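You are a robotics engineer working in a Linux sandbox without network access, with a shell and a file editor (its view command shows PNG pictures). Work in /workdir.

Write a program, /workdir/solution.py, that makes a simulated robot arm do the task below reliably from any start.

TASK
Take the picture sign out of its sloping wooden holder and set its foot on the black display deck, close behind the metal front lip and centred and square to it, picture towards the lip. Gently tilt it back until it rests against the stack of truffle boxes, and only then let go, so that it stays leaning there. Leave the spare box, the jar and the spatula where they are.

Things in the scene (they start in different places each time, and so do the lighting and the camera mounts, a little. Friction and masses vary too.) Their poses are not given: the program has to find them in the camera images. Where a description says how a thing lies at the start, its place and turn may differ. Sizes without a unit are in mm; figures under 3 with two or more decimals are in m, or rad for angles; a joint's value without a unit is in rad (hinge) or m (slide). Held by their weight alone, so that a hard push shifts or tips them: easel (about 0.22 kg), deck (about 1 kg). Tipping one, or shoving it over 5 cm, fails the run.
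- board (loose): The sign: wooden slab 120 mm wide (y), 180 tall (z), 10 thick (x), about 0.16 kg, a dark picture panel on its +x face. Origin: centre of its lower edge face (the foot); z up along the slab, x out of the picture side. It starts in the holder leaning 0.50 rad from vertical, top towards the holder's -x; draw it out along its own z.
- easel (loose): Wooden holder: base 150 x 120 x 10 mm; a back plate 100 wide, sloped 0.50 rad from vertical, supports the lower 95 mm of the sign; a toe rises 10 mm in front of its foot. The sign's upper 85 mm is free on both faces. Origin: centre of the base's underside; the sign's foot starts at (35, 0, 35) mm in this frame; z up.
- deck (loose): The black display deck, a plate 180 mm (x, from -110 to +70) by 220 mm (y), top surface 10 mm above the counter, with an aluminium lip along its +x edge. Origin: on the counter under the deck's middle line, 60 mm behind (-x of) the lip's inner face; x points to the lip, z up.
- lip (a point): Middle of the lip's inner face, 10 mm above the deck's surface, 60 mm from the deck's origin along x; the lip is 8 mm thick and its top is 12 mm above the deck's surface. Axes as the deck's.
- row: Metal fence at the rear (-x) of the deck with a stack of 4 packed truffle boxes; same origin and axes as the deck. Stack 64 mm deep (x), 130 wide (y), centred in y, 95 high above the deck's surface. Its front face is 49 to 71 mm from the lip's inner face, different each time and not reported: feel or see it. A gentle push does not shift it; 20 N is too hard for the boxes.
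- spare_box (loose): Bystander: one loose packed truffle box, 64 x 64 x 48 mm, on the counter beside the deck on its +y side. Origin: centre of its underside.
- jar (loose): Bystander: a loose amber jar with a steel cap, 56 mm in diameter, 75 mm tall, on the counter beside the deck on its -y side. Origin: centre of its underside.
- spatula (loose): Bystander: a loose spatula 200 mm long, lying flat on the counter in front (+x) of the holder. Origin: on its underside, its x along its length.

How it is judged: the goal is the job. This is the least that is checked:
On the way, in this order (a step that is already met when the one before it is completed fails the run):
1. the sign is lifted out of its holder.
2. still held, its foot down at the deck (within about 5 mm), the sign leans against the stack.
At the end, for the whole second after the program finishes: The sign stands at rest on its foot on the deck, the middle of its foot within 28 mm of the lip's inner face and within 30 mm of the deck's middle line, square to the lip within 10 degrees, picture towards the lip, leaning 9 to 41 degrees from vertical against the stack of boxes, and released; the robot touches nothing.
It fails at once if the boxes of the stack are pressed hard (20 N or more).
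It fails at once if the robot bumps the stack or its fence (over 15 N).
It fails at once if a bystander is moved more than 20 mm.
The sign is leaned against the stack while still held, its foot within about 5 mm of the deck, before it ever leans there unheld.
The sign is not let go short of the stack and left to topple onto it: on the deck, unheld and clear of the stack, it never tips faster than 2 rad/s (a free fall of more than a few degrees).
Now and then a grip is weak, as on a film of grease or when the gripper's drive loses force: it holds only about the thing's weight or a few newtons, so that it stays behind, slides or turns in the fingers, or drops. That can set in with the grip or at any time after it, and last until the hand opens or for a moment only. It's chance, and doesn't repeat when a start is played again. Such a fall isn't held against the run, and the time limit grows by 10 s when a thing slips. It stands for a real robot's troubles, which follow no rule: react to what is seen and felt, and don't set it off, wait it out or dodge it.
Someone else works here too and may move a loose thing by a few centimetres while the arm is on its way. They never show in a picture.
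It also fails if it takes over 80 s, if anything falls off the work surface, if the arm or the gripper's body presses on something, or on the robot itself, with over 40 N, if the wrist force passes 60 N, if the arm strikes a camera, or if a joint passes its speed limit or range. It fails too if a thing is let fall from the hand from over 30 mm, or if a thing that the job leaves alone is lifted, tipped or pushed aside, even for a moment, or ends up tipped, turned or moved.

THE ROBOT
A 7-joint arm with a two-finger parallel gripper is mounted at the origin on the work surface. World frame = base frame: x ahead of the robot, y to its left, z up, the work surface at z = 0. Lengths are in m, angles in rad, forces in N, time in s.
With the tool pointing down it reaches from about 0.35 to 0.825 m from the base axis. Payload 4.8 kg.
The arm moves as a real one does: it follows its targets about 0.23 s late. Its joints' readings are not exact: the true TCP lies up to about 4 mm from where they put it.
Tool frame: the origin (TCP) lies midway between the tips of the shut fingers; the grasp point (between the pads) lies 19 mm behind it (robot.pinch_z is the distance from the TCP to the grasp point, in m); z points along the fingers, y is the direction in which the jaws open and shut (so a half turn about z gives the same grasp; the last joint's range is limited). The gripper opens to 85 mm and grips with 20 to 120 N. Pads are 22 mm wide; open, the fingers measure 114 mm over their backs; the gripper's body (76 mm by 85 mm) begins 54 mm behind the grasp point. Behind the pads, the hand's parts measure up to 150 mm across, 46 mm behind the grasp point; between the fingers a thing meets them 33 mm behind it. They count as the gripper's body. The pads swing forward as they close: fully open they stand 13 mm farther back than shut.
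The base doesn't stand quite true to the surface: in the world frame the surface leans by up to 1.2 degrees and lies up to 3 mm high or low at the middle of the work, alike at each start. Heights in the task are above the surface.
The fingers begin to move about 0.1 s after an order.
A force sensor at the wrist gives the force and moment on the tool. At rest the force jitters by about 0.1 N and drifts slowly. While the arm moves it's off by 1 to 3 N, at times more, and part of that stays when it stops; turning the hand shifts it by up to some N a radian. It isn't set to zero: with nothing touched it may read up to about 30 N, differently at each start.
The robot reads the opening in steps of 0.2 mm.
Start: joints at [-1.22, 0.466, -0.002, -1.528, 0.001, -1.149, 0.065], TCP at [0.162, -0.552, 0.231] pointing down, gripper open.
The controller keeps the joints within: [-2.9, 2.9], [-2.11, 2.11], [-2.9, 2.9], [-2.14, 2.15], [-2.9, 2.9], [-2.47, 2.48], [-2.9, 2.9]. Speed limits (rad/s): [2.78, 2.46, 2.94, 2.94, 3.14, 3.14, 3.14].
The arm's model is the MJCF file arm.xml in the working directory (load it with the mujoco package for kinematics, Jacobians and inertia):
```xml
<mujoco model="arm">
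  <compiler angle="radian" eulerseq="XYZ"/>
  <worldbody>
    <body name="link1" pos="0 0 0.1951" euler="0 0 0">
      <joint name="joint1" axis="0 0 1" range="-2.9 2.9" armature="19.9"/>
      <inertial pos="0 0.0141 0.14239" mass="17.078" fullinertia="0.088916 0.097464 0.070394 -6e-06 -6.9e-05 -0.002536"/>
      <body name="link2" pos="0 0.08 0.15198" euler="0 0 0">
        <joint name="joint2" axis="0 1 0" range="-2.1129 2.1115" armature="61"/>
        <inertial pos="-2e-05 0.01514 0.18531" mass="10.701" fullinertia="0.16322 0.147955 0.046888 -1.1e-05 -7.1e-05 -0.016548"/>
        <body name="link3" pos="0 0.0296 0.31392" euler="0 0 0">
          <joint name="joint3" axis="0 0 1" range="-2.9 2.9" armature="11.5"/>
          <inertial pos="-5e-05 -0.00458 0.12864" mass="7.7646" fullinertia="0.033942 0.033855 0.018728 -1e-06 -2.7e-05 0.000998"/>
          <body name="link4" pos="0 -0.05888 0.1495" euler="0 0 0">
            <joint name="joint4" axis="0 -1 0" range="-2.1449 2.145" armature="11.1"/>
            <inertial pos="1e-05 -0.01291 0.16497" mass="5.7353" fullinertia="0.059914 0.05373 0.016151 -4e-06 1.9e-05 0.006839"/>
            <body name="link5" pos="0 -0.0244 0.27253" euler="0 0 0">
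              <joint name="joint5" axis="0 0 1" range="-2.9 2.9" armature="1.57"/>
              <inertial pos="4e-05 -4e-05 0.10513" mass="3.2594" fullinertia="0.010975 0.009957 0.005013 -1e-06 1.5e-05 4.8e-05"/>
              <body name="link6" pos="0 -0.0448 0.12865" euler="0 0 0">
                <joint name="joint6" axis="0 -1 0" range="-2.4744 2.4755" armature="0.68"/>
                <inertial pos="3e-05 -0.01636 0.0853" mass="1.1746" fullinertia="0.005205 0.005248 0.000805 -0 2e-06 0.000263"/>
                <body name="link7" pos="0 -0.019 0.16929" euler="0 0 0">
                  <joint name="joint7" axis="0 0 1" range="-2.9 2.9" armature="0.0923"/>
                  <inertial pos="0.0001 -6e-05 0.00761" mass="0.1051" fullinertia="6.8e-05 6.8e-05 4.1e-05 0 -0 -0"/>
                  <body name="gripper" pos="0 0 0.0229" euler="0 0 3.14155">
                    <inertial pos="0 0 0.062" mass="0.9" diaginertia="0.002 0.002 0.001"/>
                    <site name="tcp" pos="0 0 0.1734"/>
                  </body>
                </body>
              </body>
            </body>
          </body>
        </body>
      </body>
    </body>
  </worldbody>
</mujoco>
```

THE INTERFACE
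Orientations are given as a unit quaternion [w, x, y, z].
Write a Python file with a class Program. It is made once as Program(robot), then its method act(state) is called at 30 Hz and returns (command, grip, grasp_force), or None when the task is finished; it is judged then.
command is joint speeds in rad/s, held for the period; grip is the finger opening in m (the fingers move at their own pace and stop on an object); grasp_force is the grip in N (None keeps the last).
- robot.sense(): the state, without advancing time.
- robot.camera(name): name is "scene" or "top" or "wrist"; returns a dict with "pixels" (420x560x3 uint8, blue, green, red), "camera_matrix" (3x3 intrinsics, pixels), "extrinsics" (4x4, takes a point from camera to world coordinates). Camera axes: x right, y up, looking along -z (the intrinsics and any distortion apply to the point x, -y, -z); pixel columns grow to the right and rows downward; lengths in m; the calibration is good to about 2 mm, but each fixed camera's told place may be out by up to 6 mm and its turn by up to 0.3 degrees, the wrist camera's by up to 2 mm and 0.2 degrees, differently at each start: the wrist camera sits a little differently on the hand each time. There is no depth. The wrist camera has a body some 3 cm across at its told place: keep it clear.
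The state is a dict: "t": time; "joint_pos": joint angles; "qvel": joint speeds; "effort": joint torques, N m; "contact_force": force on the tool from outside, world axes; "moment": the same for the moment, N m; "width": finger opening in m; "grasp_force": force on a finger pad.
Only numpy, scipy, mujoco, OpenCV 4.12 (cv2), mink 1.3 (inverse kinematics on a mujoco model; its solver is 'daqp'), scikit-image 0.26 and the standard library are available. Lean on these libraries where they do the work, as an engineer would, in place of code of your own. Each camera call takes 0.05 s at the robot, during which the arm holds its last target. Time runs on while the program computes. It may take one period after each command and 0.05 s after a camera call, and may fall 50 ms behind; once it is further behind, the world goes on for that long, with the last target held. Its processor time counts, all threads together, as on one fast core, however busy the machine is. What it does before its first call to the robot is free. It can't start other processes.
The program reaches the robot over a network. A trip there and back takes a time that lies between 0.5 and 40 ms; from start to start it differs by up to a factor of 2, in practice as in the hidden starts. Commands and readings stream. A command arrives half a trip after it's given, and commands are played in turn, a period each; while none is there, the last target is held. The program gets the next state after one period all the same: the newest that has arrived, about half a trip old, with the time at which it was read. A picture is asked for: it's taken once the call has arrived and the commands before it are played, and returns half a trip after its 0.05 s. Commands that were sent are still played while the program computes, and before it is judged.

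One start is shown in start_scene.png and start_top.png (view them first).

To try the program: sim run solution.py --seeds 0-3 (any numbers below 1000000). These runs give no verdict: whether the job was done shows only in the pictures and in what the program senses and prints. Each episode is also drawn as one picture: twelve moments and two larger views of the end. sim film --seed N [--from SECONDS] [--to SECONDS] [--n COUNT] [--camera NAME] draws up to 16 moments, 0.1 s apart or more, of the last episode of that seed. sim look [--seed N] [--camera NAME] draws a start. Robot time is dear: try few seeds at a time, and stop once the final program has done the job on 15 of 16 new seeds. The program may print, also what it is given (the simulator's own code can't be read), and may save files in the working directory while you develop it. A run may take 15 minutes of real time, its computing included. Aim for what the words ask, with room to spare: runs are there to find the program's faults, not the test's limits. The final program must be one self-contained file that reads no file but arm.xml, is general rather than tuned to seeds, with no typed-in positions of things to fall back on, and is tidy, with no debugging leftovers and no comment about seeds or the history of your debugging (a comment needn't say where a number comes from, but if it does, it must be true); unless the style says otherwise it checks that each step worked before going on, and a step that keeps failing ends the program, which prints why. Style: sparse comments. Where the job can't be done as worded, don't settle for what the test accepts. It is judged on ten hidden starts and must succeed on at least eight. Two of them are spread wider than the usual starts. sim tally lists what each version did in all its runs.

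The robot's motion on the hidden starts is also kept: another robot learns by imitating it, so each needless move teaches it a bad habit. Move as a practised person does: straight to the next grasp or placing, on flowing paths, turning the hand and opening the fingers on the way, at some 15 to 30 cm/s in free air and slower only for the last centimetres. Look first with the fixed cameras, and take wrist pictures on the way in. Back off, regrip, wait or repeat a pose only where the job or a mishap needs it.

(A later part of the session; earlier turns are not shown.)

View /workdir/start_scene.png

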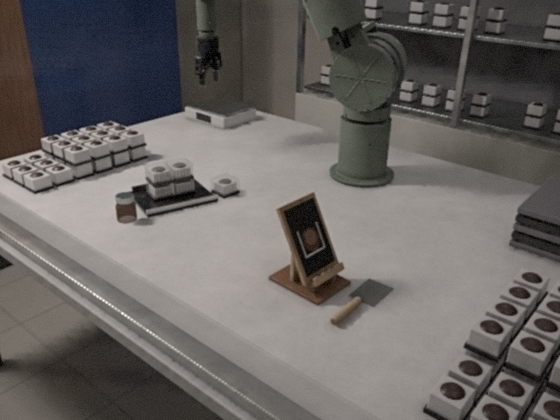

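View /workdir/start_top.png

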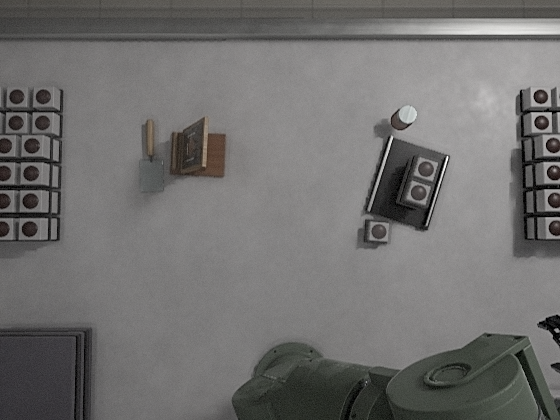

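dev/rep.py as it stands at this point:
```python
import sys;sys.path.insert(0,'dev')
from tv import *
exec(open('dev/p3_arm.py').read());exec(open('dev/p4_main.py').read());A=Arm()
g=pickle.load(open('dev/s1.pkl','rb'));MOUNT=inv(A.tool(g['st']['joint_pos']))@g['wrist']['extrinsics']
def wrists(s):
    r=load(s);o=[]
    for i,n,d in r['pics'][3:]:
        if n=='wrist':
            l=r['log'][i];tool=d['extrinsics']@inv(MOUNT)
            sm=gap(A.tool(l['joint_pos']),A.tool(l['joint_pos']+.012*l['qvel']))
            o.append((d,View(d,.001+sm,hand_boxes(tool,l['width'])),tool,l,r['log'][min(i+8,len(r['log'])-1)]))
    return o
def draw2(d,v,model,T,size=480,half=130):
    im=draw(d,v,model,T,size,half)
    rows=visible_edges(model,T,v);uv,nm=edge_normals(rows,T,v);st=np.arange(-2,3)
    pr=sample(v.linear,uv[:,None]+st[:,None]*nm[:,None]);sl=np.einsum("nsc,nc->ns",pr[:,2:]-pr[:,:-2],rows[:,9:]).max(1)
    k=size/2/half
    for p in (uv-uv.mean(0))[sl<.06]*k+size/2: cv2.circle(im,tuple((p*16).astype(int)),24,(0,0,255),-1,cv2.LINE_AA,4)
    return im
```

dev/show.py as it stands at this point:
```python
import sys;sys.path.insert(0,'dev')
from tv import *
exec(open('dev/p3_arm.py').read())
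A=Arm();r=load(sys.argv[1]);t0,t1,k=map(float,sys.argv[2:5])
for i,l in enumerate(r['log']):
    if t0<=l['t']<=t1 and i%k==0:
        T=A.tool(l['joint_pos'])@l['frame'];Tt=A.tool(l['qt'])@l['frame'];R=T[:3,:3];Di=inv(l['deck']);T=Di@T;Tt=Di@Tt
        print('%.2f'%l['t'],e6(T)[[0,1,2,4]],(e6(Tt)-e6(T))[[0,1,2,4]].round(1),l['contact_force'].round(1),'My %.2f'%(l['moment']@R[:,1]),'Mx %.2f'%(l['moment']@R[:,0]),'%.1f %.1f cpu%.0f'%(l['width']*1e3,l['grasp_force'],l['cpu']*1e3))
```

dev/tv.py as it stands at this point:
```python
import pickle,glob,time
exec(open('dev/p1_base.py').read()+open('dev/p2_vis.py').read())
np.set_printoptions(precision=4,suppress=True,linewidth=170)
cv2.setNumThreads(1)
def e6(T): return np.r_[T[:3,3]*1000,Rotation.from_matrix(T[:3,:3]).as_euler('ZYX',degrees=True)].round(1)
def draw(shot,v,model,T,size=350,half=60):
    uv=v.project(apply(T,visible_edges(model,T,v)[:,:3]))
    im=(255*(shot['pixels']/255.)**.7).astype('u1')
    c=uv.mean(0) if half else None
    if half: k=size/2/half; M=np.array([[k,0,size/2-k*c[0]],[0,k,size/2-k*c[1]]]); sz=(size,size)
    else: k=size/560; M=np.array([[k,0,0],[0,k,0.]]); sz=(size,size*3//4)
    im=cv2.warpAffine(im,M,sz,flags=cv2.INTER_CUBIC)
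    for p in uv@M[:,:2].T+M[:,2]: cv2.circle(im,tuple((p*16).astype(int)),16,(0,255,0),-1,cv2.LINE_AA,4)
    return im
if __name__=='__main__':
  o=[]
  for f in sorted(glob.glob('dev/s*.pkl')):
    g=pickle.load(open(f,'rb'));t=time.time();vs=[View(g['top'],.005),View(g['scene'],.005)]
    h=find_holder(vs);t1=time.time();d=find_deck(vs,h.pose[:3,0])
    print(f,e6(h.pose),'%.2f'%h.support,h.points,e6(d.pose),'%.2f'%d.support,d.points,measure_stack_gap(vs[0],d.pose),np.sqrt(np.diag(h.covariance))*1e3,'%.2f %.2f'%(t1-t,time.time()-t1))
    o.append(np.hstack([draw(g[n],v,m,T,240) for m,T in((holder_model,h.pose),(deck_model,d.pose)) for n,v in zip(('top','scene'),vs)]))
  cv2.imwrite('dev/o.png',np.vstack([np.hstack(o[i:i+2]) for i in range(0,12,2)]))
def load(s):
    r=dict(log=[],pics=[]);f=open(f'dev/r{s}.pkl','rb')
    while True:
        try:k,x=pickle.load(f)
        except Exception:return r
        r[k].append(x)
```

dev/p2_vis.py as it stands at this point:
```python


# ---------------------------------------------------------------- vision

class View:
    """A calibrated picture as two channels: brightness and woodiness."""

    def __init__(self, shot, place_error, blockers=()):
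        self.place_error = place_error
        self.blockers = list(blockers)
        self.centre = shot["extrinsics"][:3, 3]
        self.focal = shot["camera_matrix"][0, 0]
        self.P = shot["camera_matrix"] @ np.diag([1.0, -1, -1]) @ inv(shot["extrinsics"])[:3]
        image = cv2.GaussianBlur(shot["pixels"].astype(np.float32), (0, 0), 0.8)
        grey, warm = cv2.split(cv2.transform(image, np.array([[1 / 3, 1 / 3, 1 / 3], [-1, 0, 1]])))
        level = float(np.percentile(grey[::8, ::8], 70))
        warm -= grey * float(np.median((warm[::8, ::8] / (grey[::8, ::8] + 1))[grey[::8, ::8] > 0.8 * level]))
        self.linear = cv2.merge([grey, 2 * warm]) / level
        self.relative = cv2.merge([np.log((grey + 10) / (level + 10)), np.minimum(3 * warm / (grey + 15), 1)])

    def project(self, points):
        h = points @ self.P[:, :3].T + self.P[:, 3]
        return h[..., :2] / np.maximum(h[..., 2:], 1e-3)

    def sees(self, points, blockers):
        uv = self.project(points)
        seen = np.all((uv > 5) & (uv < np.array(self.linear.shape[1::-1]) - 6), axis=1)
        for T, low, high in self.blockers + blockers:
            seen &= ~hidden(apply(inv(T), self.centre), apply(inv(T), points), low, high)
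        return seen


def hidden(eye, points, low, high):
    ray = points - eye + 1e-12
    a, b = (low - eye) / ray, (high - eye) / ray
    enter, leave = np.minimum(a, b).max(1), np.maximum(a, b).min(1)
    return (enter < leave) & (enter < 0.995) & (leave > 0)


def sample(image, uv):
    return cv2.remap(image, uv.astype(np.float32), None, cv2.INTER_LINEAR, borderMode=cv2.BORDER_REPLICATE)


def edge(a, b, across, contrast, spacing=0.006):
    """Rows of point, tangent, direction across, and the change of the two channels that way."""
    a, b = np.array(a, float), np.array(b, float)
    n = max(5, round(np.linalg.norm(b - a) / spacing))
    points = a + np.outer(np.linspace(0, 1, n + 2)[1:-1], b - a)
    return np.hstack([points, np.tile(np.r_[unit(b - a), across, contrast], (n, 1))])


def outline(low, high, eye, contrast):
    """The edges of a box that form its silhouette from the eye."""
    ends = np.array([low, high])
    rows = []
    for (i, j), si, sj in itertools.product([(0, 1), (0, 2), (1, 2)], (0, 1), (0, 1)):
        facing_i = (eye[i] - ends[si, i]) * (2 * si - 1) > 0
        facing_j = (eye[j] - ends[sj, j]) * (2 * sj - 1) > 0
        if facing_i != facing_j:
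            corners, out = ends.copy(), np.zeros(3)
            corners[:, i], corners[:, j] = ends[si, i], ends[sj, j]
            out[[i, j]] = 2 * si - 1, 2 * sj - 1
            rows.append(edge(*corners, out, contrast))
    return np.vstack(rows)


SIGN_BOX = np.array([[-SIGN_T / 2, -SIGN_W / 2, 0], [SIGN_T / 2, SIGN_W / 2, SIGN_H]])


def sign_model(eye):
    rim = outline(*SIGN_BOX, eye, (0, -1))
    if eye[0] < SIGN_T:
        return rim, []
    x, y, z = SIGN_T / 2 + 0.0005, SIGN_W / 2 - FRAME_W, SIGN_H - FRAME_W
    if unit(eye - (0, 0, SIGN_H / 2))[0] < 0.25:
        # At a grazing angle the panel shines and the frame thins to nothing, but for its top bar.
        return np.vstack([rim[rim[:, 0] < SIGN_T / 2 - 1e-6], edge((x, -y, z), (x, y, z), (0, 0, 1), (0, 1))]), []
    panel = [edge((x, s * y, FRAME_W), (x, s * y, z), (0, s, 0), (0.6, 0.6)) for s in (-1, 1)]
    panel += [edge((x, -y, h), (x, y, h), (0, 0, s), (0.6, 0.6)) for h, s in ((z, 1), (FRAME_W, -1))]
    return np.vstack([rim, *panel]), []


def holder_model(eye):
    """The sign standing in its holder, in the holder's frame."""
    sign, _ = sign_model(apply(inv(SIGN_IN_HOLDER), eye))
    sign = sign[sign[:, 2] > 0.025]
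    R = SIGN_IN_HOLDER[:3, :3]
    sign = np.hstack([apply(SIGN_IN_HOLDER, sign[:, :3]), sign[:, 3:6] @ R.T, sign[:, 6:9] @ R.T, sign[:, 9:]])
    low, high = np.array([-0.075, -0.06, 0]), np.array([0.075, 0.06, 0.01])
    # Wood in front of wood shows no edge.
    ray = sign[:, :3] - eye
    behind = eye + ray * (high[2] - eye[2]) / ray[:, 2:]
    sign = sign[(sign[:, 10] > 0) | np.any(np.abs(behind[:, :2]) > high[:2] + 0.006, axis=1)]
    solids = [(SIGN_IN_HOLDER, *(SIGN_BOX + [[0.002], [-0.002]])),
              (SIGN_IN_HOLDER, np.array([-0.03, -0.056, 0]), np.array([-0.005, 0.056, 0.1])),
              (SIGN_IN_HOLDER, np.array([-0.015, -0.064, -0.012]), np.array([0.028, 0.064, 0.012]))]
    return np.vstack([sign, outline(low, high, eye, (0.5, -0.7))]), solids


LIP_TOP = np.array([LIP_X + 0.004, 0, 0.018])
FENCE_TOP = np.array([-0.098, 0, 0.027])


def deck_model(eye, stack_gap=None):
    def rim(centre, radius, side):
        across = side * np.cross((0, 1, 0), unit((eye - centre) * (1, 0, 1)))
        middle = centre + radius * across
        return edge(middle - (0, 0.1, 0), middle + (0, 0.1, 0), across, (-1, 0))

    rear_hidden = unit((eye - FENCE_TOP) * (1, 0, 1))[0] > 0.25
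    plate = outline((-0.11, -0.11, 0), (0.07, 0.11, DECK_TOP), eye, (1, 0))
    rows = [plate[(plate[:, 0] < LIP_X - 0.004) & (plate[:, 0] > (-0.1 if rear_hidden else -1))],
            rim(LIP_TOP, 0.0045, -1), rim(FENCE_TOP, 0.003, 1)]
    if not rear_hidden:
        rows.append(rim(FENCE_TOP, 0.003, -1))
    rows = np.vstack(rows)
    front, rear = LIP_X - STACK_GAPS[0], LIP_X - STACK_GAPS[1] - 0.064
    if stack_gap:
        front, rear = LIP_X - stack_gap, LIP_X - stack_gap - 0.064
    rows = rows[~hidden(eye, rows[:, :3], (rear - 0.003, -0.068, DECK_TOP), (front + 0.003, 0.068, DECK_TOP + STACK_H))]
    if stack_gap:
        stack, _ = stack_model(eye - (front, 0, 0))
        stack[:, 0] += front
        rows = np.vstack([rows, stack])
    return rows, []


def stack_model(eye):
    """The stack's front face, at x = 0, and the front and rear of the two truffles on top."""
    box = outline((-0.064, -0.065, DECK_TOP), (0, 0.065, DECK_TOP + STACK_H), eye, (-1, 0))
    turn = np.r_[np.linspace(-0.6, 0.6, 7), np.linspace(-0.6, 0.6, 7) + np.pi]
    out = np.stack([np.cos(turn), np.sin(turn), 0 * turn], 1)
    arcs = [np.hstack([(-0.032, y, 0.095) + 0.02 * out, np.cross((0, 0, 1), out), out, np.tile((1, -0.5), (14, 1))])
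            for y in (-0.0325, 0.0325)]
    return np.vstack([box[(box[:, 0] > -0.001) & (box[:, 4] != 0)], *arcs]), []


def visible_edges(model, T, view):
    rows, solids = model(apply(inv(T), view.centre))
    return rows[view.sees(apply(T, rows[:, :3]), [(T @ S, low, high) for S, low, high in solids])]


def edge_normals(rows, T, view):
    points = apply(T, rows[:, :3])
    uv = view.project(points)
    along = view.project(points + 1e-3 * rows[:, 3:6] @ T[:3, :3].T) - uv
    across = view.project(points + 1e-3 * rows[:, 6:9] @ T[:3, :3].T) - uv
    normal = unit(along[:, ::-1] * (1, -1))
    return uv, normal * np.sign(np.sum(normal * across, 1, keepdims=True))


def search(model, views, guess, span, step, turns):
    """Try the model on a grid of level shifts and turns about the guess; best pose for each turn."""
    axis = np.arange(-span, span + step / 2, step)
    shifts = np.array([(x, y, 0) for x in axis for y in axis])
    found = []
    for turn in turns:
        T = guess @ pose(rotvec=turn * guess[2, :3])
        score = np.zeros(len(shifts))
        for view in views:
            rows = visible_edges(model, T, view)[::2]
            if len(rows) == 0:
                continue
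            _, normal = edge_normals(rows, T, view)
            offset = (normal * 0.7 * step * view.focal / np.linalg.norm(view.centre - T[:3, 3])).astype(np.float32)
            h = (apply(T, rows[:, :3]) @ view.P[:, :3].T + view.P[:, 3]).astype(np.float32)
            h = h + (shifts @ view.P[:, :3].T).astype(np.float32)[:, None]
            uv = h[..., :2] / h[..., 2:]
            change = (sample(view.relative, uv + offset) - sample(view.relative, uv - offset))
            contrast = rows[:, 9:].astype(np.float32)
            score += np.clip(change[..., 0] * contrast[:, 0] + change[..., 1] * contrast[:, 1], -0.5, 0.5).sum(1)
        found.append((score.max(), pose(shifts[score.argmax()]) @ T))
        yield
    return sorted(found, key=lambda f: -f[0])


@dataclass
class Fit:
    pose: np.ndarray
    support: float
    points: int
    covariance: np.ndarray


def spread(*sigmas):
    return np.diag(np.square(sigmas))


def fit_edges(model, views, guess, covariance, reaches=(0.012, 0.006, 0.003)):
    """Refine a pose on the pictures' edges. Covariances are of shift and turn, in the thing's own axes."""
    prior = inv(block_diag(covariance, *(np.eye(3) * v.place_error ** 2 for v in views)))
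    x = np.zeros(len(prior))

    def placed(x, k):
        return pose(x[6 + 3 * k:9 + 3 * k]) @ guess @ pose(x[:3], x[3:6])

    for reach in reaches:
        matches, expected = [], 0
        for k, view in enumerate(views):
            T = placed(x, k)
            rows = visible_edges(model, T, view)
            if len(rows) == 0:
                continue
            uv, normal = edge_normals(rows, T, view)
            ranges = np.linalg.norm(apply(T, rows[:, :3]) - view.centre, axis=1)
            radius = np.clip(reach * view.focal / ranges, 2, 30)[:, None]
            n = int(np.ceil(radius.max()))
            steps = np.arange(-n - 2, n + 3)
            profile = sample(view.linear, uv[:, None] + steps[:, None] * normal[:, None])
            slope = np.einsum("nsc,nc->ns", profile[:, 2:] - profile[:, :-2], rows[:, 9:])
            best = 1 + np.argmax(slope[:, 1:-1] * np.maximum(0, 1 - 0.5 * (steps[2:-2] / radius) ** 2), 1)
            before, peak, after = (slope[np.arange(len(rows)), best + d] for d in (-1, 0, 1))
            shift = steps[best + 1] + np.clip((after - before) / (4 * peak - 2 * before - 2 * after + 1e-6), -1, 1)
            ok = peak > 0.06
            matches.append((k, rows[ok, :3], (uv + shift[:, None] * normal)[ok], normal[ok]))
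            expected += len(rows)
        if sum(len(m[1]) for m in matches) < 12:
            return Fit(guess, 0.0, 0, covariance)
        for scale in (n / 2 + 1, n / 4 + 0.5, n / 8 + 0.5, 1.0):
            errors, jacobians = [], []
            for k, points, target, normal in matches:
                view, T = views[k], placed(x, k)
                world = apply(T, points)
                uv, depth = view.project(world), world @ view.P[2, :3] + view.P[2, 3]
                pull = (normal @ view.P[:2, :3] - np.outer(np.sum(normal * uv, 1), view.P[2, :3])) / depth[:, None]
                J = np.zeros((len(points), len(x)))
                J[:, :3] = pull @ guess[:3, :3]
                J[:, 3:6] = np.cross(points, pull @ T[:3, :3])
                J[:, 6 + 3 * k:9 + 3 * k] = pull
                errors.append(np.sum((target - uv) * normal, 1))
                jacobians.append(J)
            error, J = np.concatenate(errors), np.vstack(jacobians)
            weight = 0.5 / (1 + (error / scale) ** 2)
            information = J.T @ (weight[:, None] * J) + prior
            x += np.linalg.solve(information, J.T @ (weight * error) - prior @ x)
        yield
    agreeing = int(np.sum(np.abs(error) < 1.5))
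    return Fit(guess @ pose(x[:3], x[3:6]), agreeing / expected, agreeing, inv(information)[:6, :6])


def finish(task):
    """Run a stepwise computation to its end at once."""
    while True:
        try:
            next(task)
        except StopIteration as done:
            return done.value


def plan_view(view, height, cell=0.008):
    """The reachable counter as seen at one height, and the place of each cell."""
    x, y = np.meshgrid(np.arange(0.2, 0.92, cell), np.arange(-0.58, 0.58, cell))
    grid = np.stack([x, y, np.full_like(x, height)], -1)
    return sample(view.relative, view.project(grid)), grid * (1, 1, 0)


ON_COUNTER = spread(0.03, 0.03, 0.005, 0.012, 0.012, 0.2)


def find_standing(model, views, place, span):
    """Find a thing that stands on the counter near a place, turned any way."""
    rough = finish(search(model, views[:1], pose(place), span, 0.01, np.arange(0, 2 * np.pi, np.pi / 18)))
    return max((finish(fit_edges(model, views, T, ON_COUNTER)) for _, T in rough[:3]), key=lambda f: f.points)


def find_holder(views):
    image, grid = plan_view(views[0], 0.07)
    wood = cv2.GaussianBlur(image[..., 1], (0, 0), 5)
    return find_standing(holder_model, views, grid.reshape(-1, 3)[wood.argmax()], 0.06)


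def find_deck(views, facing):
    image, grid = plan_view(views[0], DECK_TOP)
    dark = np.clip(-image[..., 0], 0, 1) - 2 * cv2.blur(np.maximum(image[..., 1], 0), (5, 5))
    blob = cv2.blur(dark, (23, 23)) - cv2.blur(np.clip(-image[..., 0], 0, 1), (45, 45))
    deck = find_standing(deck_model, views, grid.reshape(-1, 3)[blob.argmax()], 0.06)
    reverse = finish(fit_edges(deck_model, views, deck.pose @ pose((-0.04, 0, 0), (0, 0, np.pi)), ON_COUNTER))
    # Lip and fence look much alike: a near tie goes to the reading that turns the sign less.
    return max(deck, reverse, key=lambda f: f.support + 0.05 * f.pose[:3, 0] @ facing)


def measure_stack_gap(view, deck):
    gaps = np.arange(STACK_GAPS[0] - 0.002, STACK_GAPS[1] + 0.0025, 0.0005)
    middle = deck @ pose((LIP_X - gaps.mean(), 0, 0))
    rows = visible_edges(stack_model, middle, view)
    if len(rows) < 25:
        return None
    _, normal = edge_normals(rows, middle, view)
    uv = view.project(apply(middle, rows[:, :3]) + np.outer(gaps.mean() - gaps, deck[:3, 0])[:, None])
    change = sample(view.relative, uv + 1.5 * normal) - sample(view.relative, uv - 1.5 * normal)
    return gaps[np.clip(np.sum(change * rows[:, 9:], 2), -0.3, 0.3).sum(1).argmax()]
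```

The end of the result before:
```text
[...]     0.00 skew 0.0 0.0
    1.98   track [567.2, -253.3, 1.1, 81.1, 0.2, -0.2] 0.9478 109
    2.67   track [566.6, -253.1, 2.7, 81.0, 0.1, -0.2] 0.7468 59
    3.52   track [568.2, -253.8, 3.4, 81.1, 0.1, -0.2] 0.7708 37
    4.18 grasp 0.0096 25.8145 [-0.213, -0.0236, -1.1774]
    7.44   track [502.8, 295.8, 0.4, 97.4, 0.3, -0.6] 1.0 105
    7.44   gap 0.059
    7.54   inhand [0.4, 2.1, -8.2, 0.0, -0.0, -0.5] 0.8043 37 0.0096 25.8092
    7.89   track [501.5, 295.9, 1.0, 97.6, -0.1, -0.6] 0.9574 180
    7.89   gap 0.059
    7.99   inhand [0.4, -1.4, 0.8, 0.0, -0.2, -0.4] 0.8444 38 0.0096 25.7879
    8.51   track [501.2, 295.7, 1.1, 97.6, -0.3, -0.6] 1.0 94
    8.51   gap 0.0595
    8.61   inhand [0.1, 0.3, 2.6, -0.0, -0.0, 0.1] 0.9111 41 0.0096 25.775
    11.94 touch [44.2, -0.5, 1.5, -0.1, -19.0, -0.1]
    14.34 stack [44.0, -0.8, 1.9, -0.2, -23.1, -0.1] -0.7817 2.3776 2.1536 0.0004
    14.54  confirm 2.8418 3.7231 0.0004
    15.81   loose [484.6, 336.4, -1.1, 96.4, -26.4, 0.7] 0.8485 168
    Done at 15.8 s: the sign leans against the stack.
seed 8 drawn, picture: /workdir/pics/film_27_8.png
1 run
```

```bash
cd /workdir; cat > dev/pk.py <<'E'
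from rep import *
for s in sys.argv[1:]:
    L=load(s)['log'];F=np.array([l['contact_force'] for l in L]);n=np.linalg.norm(F-F[:5].mean(0),axis=1);t=np.array([l['t'] for l in L])
    pk=[i for i in range(3,len(n)-3) if n[i]>7 and n[i]==n[max(0,i-10):i+10].max()]
    print(s,[(round(float(t[i]),2),round(float(n[i]))) for i in pk],'cpu max',np.round(sorted(l['cpu'] for l in L)[-4:],3))
E
python dev/pk.py 2 11 7 8; python dev/show.py 2 11.1 12.8 1; python dev/show.py 11 11.8 13 1
cat > dev/t11.py <<'E'
from rep import *
o=[]
for s in (2,11,7,8):
    W=wrists(s);fr=W[0][3]['frame']
    for d,v,tool,l,l2 in (W[3],W[5]):
        o.append(draw2(d,v,sign_model,tool@fr,480,75))
cv2.imwrite('dev/o.png',np.vstack([np.hstack(o[i:i+4]) for i in (0,4)]))
E
python dev/t11.py
```

View /workdir/dev/o.png

```text
2 [(4.47, 8), (11.36, 41), (14.32, 7)] cpu max [0.012 0.012 0.021 0.209]
11 [(12.01, 20), (12.51, 27)] cpu max [0.01  0.013 0.023 0.188]
7 [(6.04, 12), (12.2, 10), (15.03, 8)] cpu max [0.01  0.01  0.024 0.188]
8 [(12.04, 11)] cpu max [0.012 0.013 0.027 0.219]
11.12 [ 45.5  -1.1   4.7 -18.3] [-1.4  1.2 -3.8  0.1] [-0.3 -2.2 -9.7] My 0.15 Mx -0.00 9.6 23.6 cpu1
11.16 [ 45.6  -1.2   4.6 -18.3] [-1.5  1.3 -3.8  0.1] [-0.4 -2.1 -9.3] My 0.14 Mx -0.01 9.6 23.7 cpu0
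11.19 [ 45.7  -1.3   4.6 -18.3] [-1.6  1.4 -4.   0.1] [-0.6 -2.4 -8.7] My 0.11 Mx 0.03 9.6 23.8 cpu0
11.22 [ 45.7  -1.3   4.6 -18.4] [-1.6  1.4 -4.2  0.2] [-0.8 -2.5 -7.8] My 0.09 Mx 0.05 9.6 23.9 cpu0
11.26 [ 45.8  -1.3   4.4 -18.4] [-1.8  1.4 -2.1  0.1] [-1.9 -2.9 -4.1] My 0.03 Mx 0.18 9.6 24.5 cpu0
11.29 [ 45.8  -1.3   4.3 -18.4] [-1.8  1.3  0.5  0.1] [-5.1 -5.   6.8] My -0.05 Mx 0.50 9.6 26.1 cpu0
11.32 [ 45.8  -1.2   4.2 -18.4] [-1.8  1.2  0.6  0. ] [-8.4 -8.4 20.8] My -0.19 Mx 0.80 9.6 28.3 cpu1
11.36 [ 45.7  -1.3   4.1 -18.4] [-1.7  1.3  0.7 -0.1] [-10.1 -10.2  29.4] My -0.36 Mx 1.01 9.6 29.7 cpu0
11.39 [ 45.7  -1.3   4.1 -18.4] [-1.7  1.3  0.7 -0.2] [-9.9 -9.4 27.2] My -0.37 Mx 1.05 9.6 29.3 cpu0
11.43 [ 45.7  -1.4   4.1 -18.4] [-1.7  1.4  0.7 -0.4] [-10.   -8.6  26.4] My -0.40 Mx 1.18 9.6 29.2 cpu0
11.46 [ 45.7  -1.4   4.1 -18.4] [-1.7  1.4  0.7 -0.5] [-10.4  -8.1  24.9] My -0.40 Mx 1.30 9.6 29.0 cpu0
11.49 [ 45.7  -1.5   4.1 -18.5] [-1.7  1.5  0.7 -0.5] [-10.8  -7.9  22.7] My -0.29 Mx 1.44 9.6 28.7 cpu0
11.53 [ 45.8  -1.6   4.1 -18.5] [-1.8  1.6  0.7 -0.6] [-2.8 -2.7  2.7] My -0.73 Mx 0.27 9.6 25.4 cpu0
11.56 [ 45.9  -1.7   4.2 -18.6] [-1.9  1.7  0.6 -0.6] [-2.3 -2.1  2. ] My -0.80 Mx 0.27 9.6 25.2 cpu0
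11.59 [ 45.8  -1.6   4.1 -18.6] [-1.8  1.6  0.7 -0.7] [-2.3 -2.3  4.6] My -0.98 Mx 0.16 9.6 25.6 cpu0
11.62 [ 45.6  -1.4   4.  -18.7] [-1.6  1.4  1.4 -0.7] [-2.5 -3.2 10. ] My -1.28 Mx 0.07 9.6 26.6 cpu0
11.66 [ 45.4  -1.2   3.9 -18.8] [-1.4  1.2  1.5 -0.6] [-2.8 -4.1 15.9] My -1.56 Mx -0.01 9.6 28.0 cpu0
11.69 [ 45.2  -1.1   3.8 -18.8] [-1.2  1.1  1.6 -0.7] [-2.6 -4.1 14.4] My -1.57 Mx 0.01 9.6 28.2 cpu0
11.72 [ 45.1  -0.9   3.8 -18.9] [-1.1  0.9  1.6 -0.7] [-1.1 -3.1 12.1] My -1.65 Mx -0.22 9.6 28.4 cpu0
11.76 [ 45.   -0.8   3.8 -19. ] [-1.   0.8  1.6 -0.7] [ 1.1 -1.6  6.3] My -1.67 Mx -0.50 9.6 28.1 cpu0
11.79 [ 44.9  -0.7   3.8 -19.1] [-0.9  0.7  2.2 -0.7] [ 1.4 -0.9  2.3] My -1.65 Mx -0.58 9.6 27.9 cpu1
11.82 [ 44.9  -0.8   3.9 -19.2] [-0.9  0.8  2.1 -0.7] [ 1.7 -0.4 -0.5] My -1.59 Mx -0.50 9.6 27.6 cpu0
11.86 [ 44.8  -0.8   3.9 -19.3] [-0.8  0.8  2.1 -0.7] [ 1.9 -0.3 -1.3] My -1.56 Mx -0.54 9.6 27.5 cpu0
11.89 [ 44.7  -0.6   3.9 -19.4] [-0.7  0.6  2.1 -0.7] [ 1.9 -0.5 -1.2] My -1.55 Mx -0.63 9.6 27.4 cpu1
11.93 [ 44.6  -0.5   3.9 -19.4] [-0.6  0.5  2.1 -0.7] [ 1.8 -0.5 -1.2] My -1.45 Mx -0.63 9.6 26.8 cpu0
11.96 [ 44.6  -0.4   4.  -19.5] [-0.6  0.4  2.6 -0.7] [ 1.6 -0.5 -1.7] My -1.30 Mx -0.61 9.6 26.1 cpu0
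11.99 [ 44.5  -0.4   4.1 -19.6] [-0.5  0.4  2.5 -0.7] [ 1.4 -0.8 -2.6] My -1.15 Mx -0.59 9.6 25.5 cpu0
12.03 [ 44.4  -0.3   4.1 -19.7] [-0.4  0.3  2.5 -0.7] [ 1.5 -1.  -3.9] My -1.00 Mx -0.55 9.6 24.9 cpu1
12.06 [ 44.4  -0.2   4.2 -19.8] [-0.4  0.2  2.4 -0.6] [ 1.4 -1.1 -4.5] My -0.88 Mx -0.56 9.6 24.6 cpu0
12.09 [ 44.3  -0.1   4.3 -19.8] [-0.3  0.1  2.3 -0.7] [ 1.2 -1.2 -5.1] My -0.78 Mx -0.55 9.6 24.3 cpu0
12.12 [ 44.2   0.    4.3 -19.9] [-0.2  0.   2.4 -0.7] [ 1.4 -1.6 -6.4] My -0.60 Mx -0.55 9.6 24.1 cpu0
12.16 [ 44.1   0.2   4.4 -20. ] [-0.1 -0.2  2.3 -0.6] [ 0.9 -1.3 -7.2] My -0.40 Mx -0.42 9.6 24.0 cpu0
12.19 [ 44.    0.4   4.6 -20.1] [ 0.  -0.4  2.1 -0.6] [ 0.8 -2.  -8.1] My -0.17 Mx -0.30 9.6 23.8 cpu0
12.22 [ 43.9   0.6   4.8 -20.1] [ 0.1 -0.6  1.9 -0.7] [ 0.7 -2.4 -9.5] My 0.06 Mx -0.13 9.6 23.7 cpu0
12.26 [ 43.8   0.7   5.  -20.2] [ 0.2 -0.7  1.7 -0.6] [  0.1  -2.3 -10.6] My 0.20 Mx -0.01 9.6 23.5 cpu0
12.29 [ 43.8   0.8   5.3 -20.3] [ 0.2 -0.8  1.4 -0.6] [ -0.1  -2.3 -10.5] My 0.22 Mx -0.02 9.6 23.5 cpu0
12.32 [ 43.8   0.7   5.6 -20.4] [ 0.2 -0.7  1.  -0.6] [ -0.   -2.1 -10.5] My 0.21 Mx 0.00 9.6 23.5 cpu1
12.36 [ 43.9   0.5   5.9 -20.5] [ 0.1 -0.5  0.7 -0.5] [ -0.1  -1.9 -10.3] My 0.21 Mx -0.01 9.6 23.5 cpu1
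12.39 [ 44.1   0.3   6.2 -20.6] [-0.1 -0.3  0.3 -0.5] [ -0.1  -2.  -10.2] My 0.21 Mx -0.02 9.6 23.5 cpu1
12.43 [ 44.2   0.1   6.6 -20.7] [-0.2 -0.1 -0.1 -0.4] [ -0.2  -1.9 -10.3] My 0.21 Mx -0.01 9.6 23.5 cpu0
12.46 [ 44.3  -0.1   6.8 -20.7] [-0.3  0.1 -0.4 -0.5] [  0.   -2.4 -10.2] My 0.20 Mx -0.01 9.6 23.5 cpu1
12.49 [ 44.5  -0.2   7.  -20.8] [-0.5  0.2 -0.7 -0.5] [ -0.   -2.5 -10.5] My 0.23 Mx -0.02 9.6 23.5 cpu1
12.53 [ 44.6  -0.3   7.2 -20.9] [-0.6  0.3 -1.  -0.4] [  0.1  -2.4 -10.6] My 0.23 Mx -0.02 9.6 23.5 cpu0
12.56 [ 44.6  -0.4   7.2 -21. ] [-0.6  0.4 -1.1 -0.4] [ -0.1  -2.2 -10.4] My 0.21 Mx -0.04 9.6 23.5 cpu0
12.59 [ 44.7  -0.5   7.3 -21. ] [-0.7  0.5 -1.3 -0.4] [ -0.2  -2.4 -10.7] My 0.21 Mx -0.02 9.6 23.5 cpu0
12.62 [ 44.7  -0.5   7.2 -21.1] [-0.7  0.5 -1.3 -0.4] [ -0.3  -2.5 -10.3] My 0.20 Mx -0.02 9.6 23.5 cpu0
12.66 [ 44.7  -0.5   7.1 -21.2] [-0.7  0.5 -1.3 -0.3] [ -0.1  -2.4 -10.2] My 0.21 Mx -0.02 9.6 23.5 cpu0
12.69 [ 44.7  -0.5   7.1 -21.2] [-0.7  0.5 -1.4 -0.4] [ -0.3  -2.4 -10.1] My 0.21 Mx -0.01 9.6 23.5 cpu1
12.72 [ 44.7  -0.5   7.  -21.3] [-0.7  0.5 -1.3 -0.4] [  0.2  -2.4 -10.1] My 0.21 Mx 0.00 9.6 23.5 cpu0
12.76 [ 44.7  -0.5   6.9 -21.3] [-0.7  0.5 -1.3 -0.4] [ -0.1  -2.3 -10.2] My 0.21 Mx -0.02 9.6 23.5 cpu0
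12.79 [ 44.7  -0.5   6.9 -21.4] [-0.7  0.5 -1.4 -0.4] [ -0.1  -1.9 -10.3] My 0.23 Mx -0.02 9.6 23.5 cpu0
11.81 [ 45.   -1.    1.2 -17.9] [-1.1  1.2 -3.2  0.2] [-3.9  2.7 -5.1] My 0.32 Mx -0.25 9.6 23.6 cpu0
11.84 [ 44.9  -0.8   0.7 -17.9] [-1.   1.  -2.8  0.2] [-4.2  2.5 -5.1] My 0.33 Mx -0.27 9.6 23.6 cpu0
11.88 [ 44.7  -0.7   0.2 -17.8] [-0.8  0.9 -2.5  0.1] [-4.4  2.6 -5.3] My 0.35 Mx -0.25 9.6 23.6 cpu1
11.91 [ 44.6  -0.5  -0.2 -17.8] [-0.7  0.7 -2.3  0.1] [-4.8  2.7 -4. ] My 0.23 Mx -0.21 9.6 23.8 cpu0
11.94 [ 44.5  -0.4  -0.6 -17.8] [-0.6  0.6 -0.9  0.1] [-6.   2.2  1.7] My 0.04 Mx 0.20 9.6 24.6 cpu0
11.97 [ 44.5  -0.2  -0.8 -17.8] [-0.6  0.3  0.6  0. ] [-8.1  1.2  9.1] My -0.06 Mx 0.73 9.6 25.6 cpu1
12.01 [ 44.5  -0.   -1.  -17.8] [-0.6  0.1  0.8  0. ] [-9.6  0.1 15.1] My -0.11 Mx 1.12 9.6 26.4 cpu0
12.04 [ 44.5   0.   -1.1 -17.8] [-0.6  0.1  0.9 -0.1] [-5.4  2.4  5.5] My -0.44 Mx 0.06 9.6 25.1 cpu0
12.07 [ 44.5   0.   -1.1 -17.8] [-0.6  0.1  0.9 -0.2] [-5.4  2.7  4.6] My -0.44 Mx 0.10 9.6 24.9 cpu1
12.11 [ 44.5   0.   -1.1 -17.8] [-0.6  0.1  0.9 -0.3] [-5.2  2.8  4.6] My -0.48 Mx 0.07 9.6 24.9 cpu0
12.14 [ 44.5   0.   -1.1 -17.8] [-0.6  0.1  0.9 -0.4] [-5.1  2.8  4.5] My -0.47 Mx 0.06 9.6 24.9 cpu0
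12.18 [ 44.5  -0.1  -1.1 -17.8] [-0.6  0.2  0.9 -0.5] [-5.9  2.8  4.9] My -0.39 Mx 0.21 9.6 25.0 cpu1
12.21 [ 44.6  -0.1  -1.1 -17.8] [-0.7  0.2  0.9 -0.5] [-5.5  2.6  4.2] My -0.29 Mx 0.16 9.6 24.9 cpu0
12.24 [ 44.7   0.1  -1.1 -17.9] [-0.8  0.   0.9 -0.5] [-5.1  2.3  4.3] My -0.29 Mx -0.01 9.6 24.9 cpu0
12.28 [ 44.5   0.3  -1.1 -17.9] [-0.6 -0.2  0.9 -0.6] [-5.7  1.9  5.9] My -0.38 Mx 0.01 9.6 25.1 cpu0
12.31 [ 44.4   0.4  -1.3 -18. ] [-0.5 -0.3  1.7 -0.6] [-7.   1.3 10.3] My -0.53 Mx 0.56 9.6 25.8 cpu0
12.34 [ 44.2   0.7  -1.5 -18. ] [-0.3 -0.6  1.9 -0.6] [-7.9  1.1 13.6] My -0.70 Mx 0.71 9.6 26.6 cpu0
12.38 [ 44.    0.9  -1.6 -18.1] [-0.1 -0.8  2.  -0.6] [-8.6  1.1 15.1] My -0.75 Mx 1.00 9.6 27.2 cpu1
12.41 [ 43.8   1.2  -1.8 -18.1] [ 0.1 -1.1  2.2 -0.7] [-9.   1.1 18.6] My -0.93 Mx 1.14 9.6 28.4 cpu0
12.44 [ 43.7   1.5  -1.9 -18.2] [ 0.2 -1.4  2.3 -0.7] [-9.5  1.1 19.3] My -0.93 Mx 1.30 9.6 29.1 cpu0
12.47 [ 43.5   1.7  -2.  -18.2] [ 0.4 -1.6  3.  -0.7] [-10.3   0.6  22.1] My -1.02 Mx 1.46 9.6 30.3 cpu0
12.51 [ 43.5   1.8  -2.1 -18.3] [ 0.4 -1.7  3.1 -0.7] [-10.6   0.2  22.6] My -1.09 Mx 1.43 9.6 30.8 cpu0
12.54 [ 43.5   1.8  -2.1 -18.3] [ 0.4 -1.7  3.1 -0.8] [-10.1   0.4  22. ] My -1.09 Mx 1.35 9.6 30.8 cpu0
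12.57 [ 43.5   1.7  -2.  -18.4] [ 0.4 -1.6  3.  -0.7] [-9.1  0.9 18.9] My -1.05 Mx 1.16 9.6 30.5 cpu0
12.61 [ 43.5   1.6  -2.  -18.5] [ 0.4 -1.5  3.  -0.7] [-8.3  1.4 15.8] My -1.00 Mx 0.97 9.6 29.9 cpu0
12.64 [ 43.5   1.4  -1.9 -18.6] [ 0.4 -1.3  3.5 -0.6] [-7.7  2.1 12.6] My -0.97 Mx 0.78 9.6 29.3 cpu0
12.68 [ 43.5   1.3  -1.8 -18.6] [ 0.4 -1.2  3.4 -0.7] [-7.   2.7  9.5] My -0.93 Mx 0.58 9.6 28.9 cpu0
12.71 [ 43.5   1.2  -1.8 -18.7] [ 0.4 -1.1  3.4 -0.7] [-6.2  3.2  7.1] My -0.92 Mx 0.45 9.6 28.5 cpu0
12.74 [ 43.5   1.2  -1.7 -18.8] [ 0.4 -1.1  3.3 -0.6] [-5.5  3.8  5.2] My -0.91 Mx 0.27 9.6 28.2 cpu0
12.78 [ 43.5   1.1  -1.7 -18.8] [ 0.4 -1.   3.3 -0.7] [-4.9  4.1  3.2] My -0.90 Mx 0.11 9.6 28.0 cpu0
12.81 [ 43.5   1.1  -1.6 -18.9] [ 0.4 -1.   3.8 -0.6] [-4.3  4.4  2.1] My -0.86 Mx 0.01 9.6 27.9 cpu1
12.84 [ 43.4   1.   -1.6 -19. ] [ 0.5 -0.9  3.8 -0.6] [-4.2  4.7  1. ] My -0.82 Mx -0.06 9.6 27.6 cpu0
12.88 [ 43.4   1.   -1.5 -19. ] [ 0.5 -0.9  3.7 -0.7] [-4.   4.7  0.7] My -0.78 Mx -0.12 9.6 27.2 cpu0
12.91 [ 43.4   1.   -1.5 -19.1] [ 0.5 -0.9  3.7 -0.6] [-4.3  4.4  0.2] My -0.72 Mx -0.22 9.6 26.7 cpu0
12.94 [ 43.3   1.   -1.4 -19.1] [ 0.6 -0.9  3.6 -0.7] [-4.   4.2 -0.3] My -0.63 Mx -0.27 9.6 26.0 cpu0
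12.97 [ 43.2   1.   -1.3 -19.2] [ 0.7 -0.9  3.6 -0.6] [-3.6  4.  -1.3] My -0.46 Mx -0.33 9.6 25.0 cpu0
```

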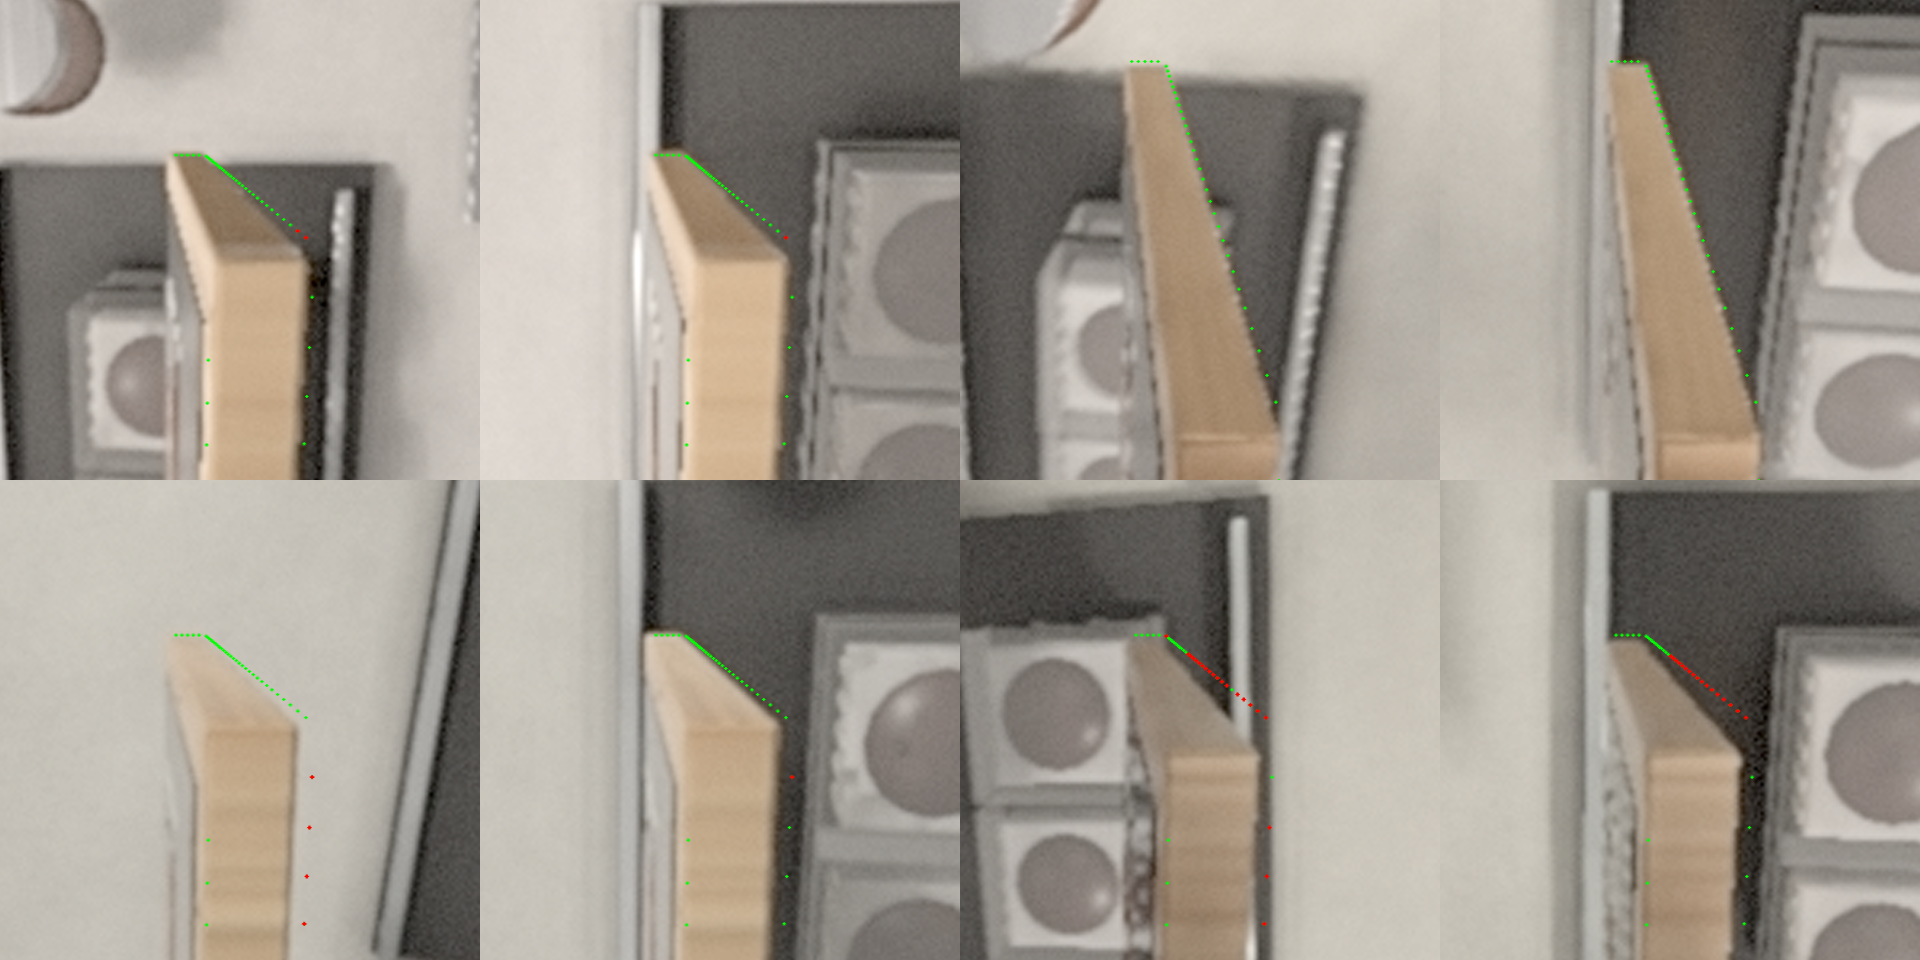

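```bash
cd /workdir; python - <<'E'
p='dev/p2_vis.py';s=open(p).read()
s=s.replace('''    rim = outline(*SIGN_BOX, eye, (0, -1))
''','''    rim = outline(*(SIGN_BOX + [[IN], [-IN]]), eye, (0, -1))
''').replace("x, y, z = SIGN_T / 2 + 0.0005,","x, y, z = SIGN_T / 2 + PX,").replace("rim[:, 0] < SIGN_T / 2 - 1e-6","rim[:, 0] < SIGN_T / 2 - IN - 1e-6").replace("def sign_model","IN,PX=0,.0005\ndef sign_model")
s=s.replace("edge((x, -y, z), (x, y, z), (0, 0, 1), (0, 1))","edge((x, -y, z), (x, y, z), (0, 0, 1), (0, 1), 0.003)")
s=s.replace("rows.append(edge(*corners, out, contrast))","rows.append(edge(*corners, out, contrast))")
open(p,'w').write(s)
E
cat > dev/t12.py <<'E'
from rep import *
import tv
D={s:wrists(s) for s in (2,11,7,8,0)}
for IN,PX in((0,.0005),(.0003,.0005),(.0006,.0005),(.0003,0),(.0006,0),(.0009,0)):
  tv.IN,tv.PX=IN,PX;R=[]
  for s,W in D.items():
    fr=W[-4][3]['frame']
    for d,v,tool,l,l2 in W[-3:]:
        v.place_error=1e-5
        f=finish(fit_edges(sign_model,[v],tool@fr,spread(0.002, 0.01, 0.01, 0.05, 0.004, 0.004),(.006,.003,.002)))
        R.append(np.r_[e6(inv(tool@fr)@f.pose),f.support])
  R=np.array(R);print(IN,PX,R.mean(0).round(2),R.std(0).round(2));print(R[:,2],R[:,5],R[:,1],sep='\n')
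for s in (2,11,7,8,0,12,3):
    L=load(s)['log'];F=np.array([l['contact_force'] for l in L]);V=np.array([np.abs(l['qvel']).max() for l in L])
    c=np.array([F[i]-np.median(F[i-17:i-3],0) for i in range(17,len(F))]);V=V[17:];t=np.array([l['t'] for l in L])[17:]
    print(s,'first 3s max',np.abs(c[t<3]).max(0).round(1),'z std',c[t<3,2].std().round(2))
o=[draw2(d,v,holder_model,l2['holder']) for d,v,tool,l,l2 in D[8][:3]]
cv2.imwrite('dev/o.png',np.hstack(o))
E
python dev/t12.py
```

View /workdir/dev/o.png

```text
0 0.0005 [ 0.13  0.48 -4.47  0.   -0.03 -0.69  0.96] [0.85 1.26 4.02 0.   0.09 0.58 0.06]
[ -5.9  -6.3  -3.7  -8.6 -11.1  -9.4  -3.   -2.1  -0.6  -9.   -6.9  -4.4   1.6   0.8   1.6]
[-1.  -1.2 -1.  -1.1 -1.9 -1.4 -0.1  0.  -0.5 -0.6 -1.  -0.5  0.1 -0.1  0. ]
[-0.3 -0.8 -0.8  2.6  1.5  2.3  0.3 -0.4 -1.8  2.1  0.7  1.7  0.3 -0.3  0.1]
0.0003 0.0005 [ 0.19 -0.07 -1.68  0.    0.01 -0.57  0.95] [0.92 1.21 4.05 0.   0.08 0.51 0.06]
[-3.  -3.1 -2.2 -6.4 -8.4 -7.  -0.6  1.4  2.5 -5.6 -3.5 -1.5  4.3  3.3  4.6]
[-0.9 -1.1 -1.  -0.9 -1.5 -1.1 -0.1  0.2 -0.4 -0.4 -0.9 -0.4  0.1 -0.1  0. ]
[-0.8 -1.4 -1.3  1.8  0.9  1.4 -0.2 -0.8 -2.3  1.6  0.4  1.3 -0.2 -0.9 -0.6]
0.0006 0.0005 [ 0.35 -0.72  1.47  0.    0.03 -0.44  0.95] [0.98 1.1  4.28 0.   0.08 0.48 0.05]
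[ 0.  -0.2  2.6 -3.9 -5.8 -4.4  4.7  5.8  4.  -2.6 -0.9  1.5  7.2  6.2  7.8]
[-0.8 -1.  -0.8 -0.7 -1.3 -0.9  0.1  0.3 -0.4 -0.2 -0.8 -0.4  0.2 -0.   0.1]
[-1.3 -1.9 -1.9  0.9  0.   0.7 -1.  -1.4 -2.7  1.1 -0.3  0.4 -0.8 -1.4 -1.2]
0.0003 0 [ 0.81 -0.57  2.49  0.    0.05 -0.37  0.95] [0.93 1.06 4.32 0.   0.06 0.45 0.05]
[ 1.2  1.5  3.2 -2.9 -5.  -3.6  4.2  8.   4.9 -1.3  0.4  2.4  8.1  7.4  8.9]
[-0.7 -1.  -0.8 -0.4 -1.1 -0.8  0.1  0.3 -0.4 -0.1 -0.6 -0.5  0.2  0.1  0.1]
[-1.1 -1.7 -1.7  1.1  0.2  0.2 -0.6 -1.3 -2.6  1.3  0.1  0.3 -0.6 -1.1 -1.1]
0.0006 0 [ 0.94 -1.14  5.39  0.    0.08 -0.25  0.96] [0.93 0.98 4.42 0.   0.07 0.41 0.05]
[ 4.3  3.9  6.3 -0.2 -2.2 -0.9  6.  11.   8.5  2.1  3.2  5.2 11.2 10.5 12. ]
[-0.6 -0.9 -0.7 -0.1 -0.8 -0.4  0.1  0.5 -0.3 -0.  -0.6 -0.4  0.3  0.1  0.1]
[-1.6 -2.2 -2.2  0.3 -0.6 -0.6 -1.1 -1.5 -3.1  0.8 -0.6 -0.3 -1.1 -1.7 -1.6]
0.0009 0 [ 0.99 -1.67  8.29  0.    0.12 -0.11  0.95] [1.06 0.96 4.53 0.   0.07 0.4  0.05]
[ 7.2  7.5  8.3  2.2  0.4  1.6  8.9 13.3 13.   5.4  5.9  8.5 14.  13.5 14.6]
[-0.6 -0.8 -0.7  0.1 -0.5  0.1  0.2  0.6 -0.2  0.1 -0.4 -0.3  0.3  0.2  0.2]
[-2.2 -2.7 -2.6 -0.5 -1.4 -0.7 -1.6 -1.9 -3.7  0.2 -1.1 -0.8 -1.7 -2.2 -2.1]
2 first 3s max [2.3 2.7 3.3] z std 1.19
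11 first 3s max [2.5 2.6 2.7] z std 1.03
7 first 3s max [3.1 3.5 2.7] z std 1.08
8 first 3s max [3.  2.8 2.5] z std 0.97
0 first 3s max [2.9 2.4 1.6] z std 0.73
12 first 3s max [3.1 2.5 2.5] z std 0.98
3 first 3s max [2.3 2.6 3.4] z std 1.22
```

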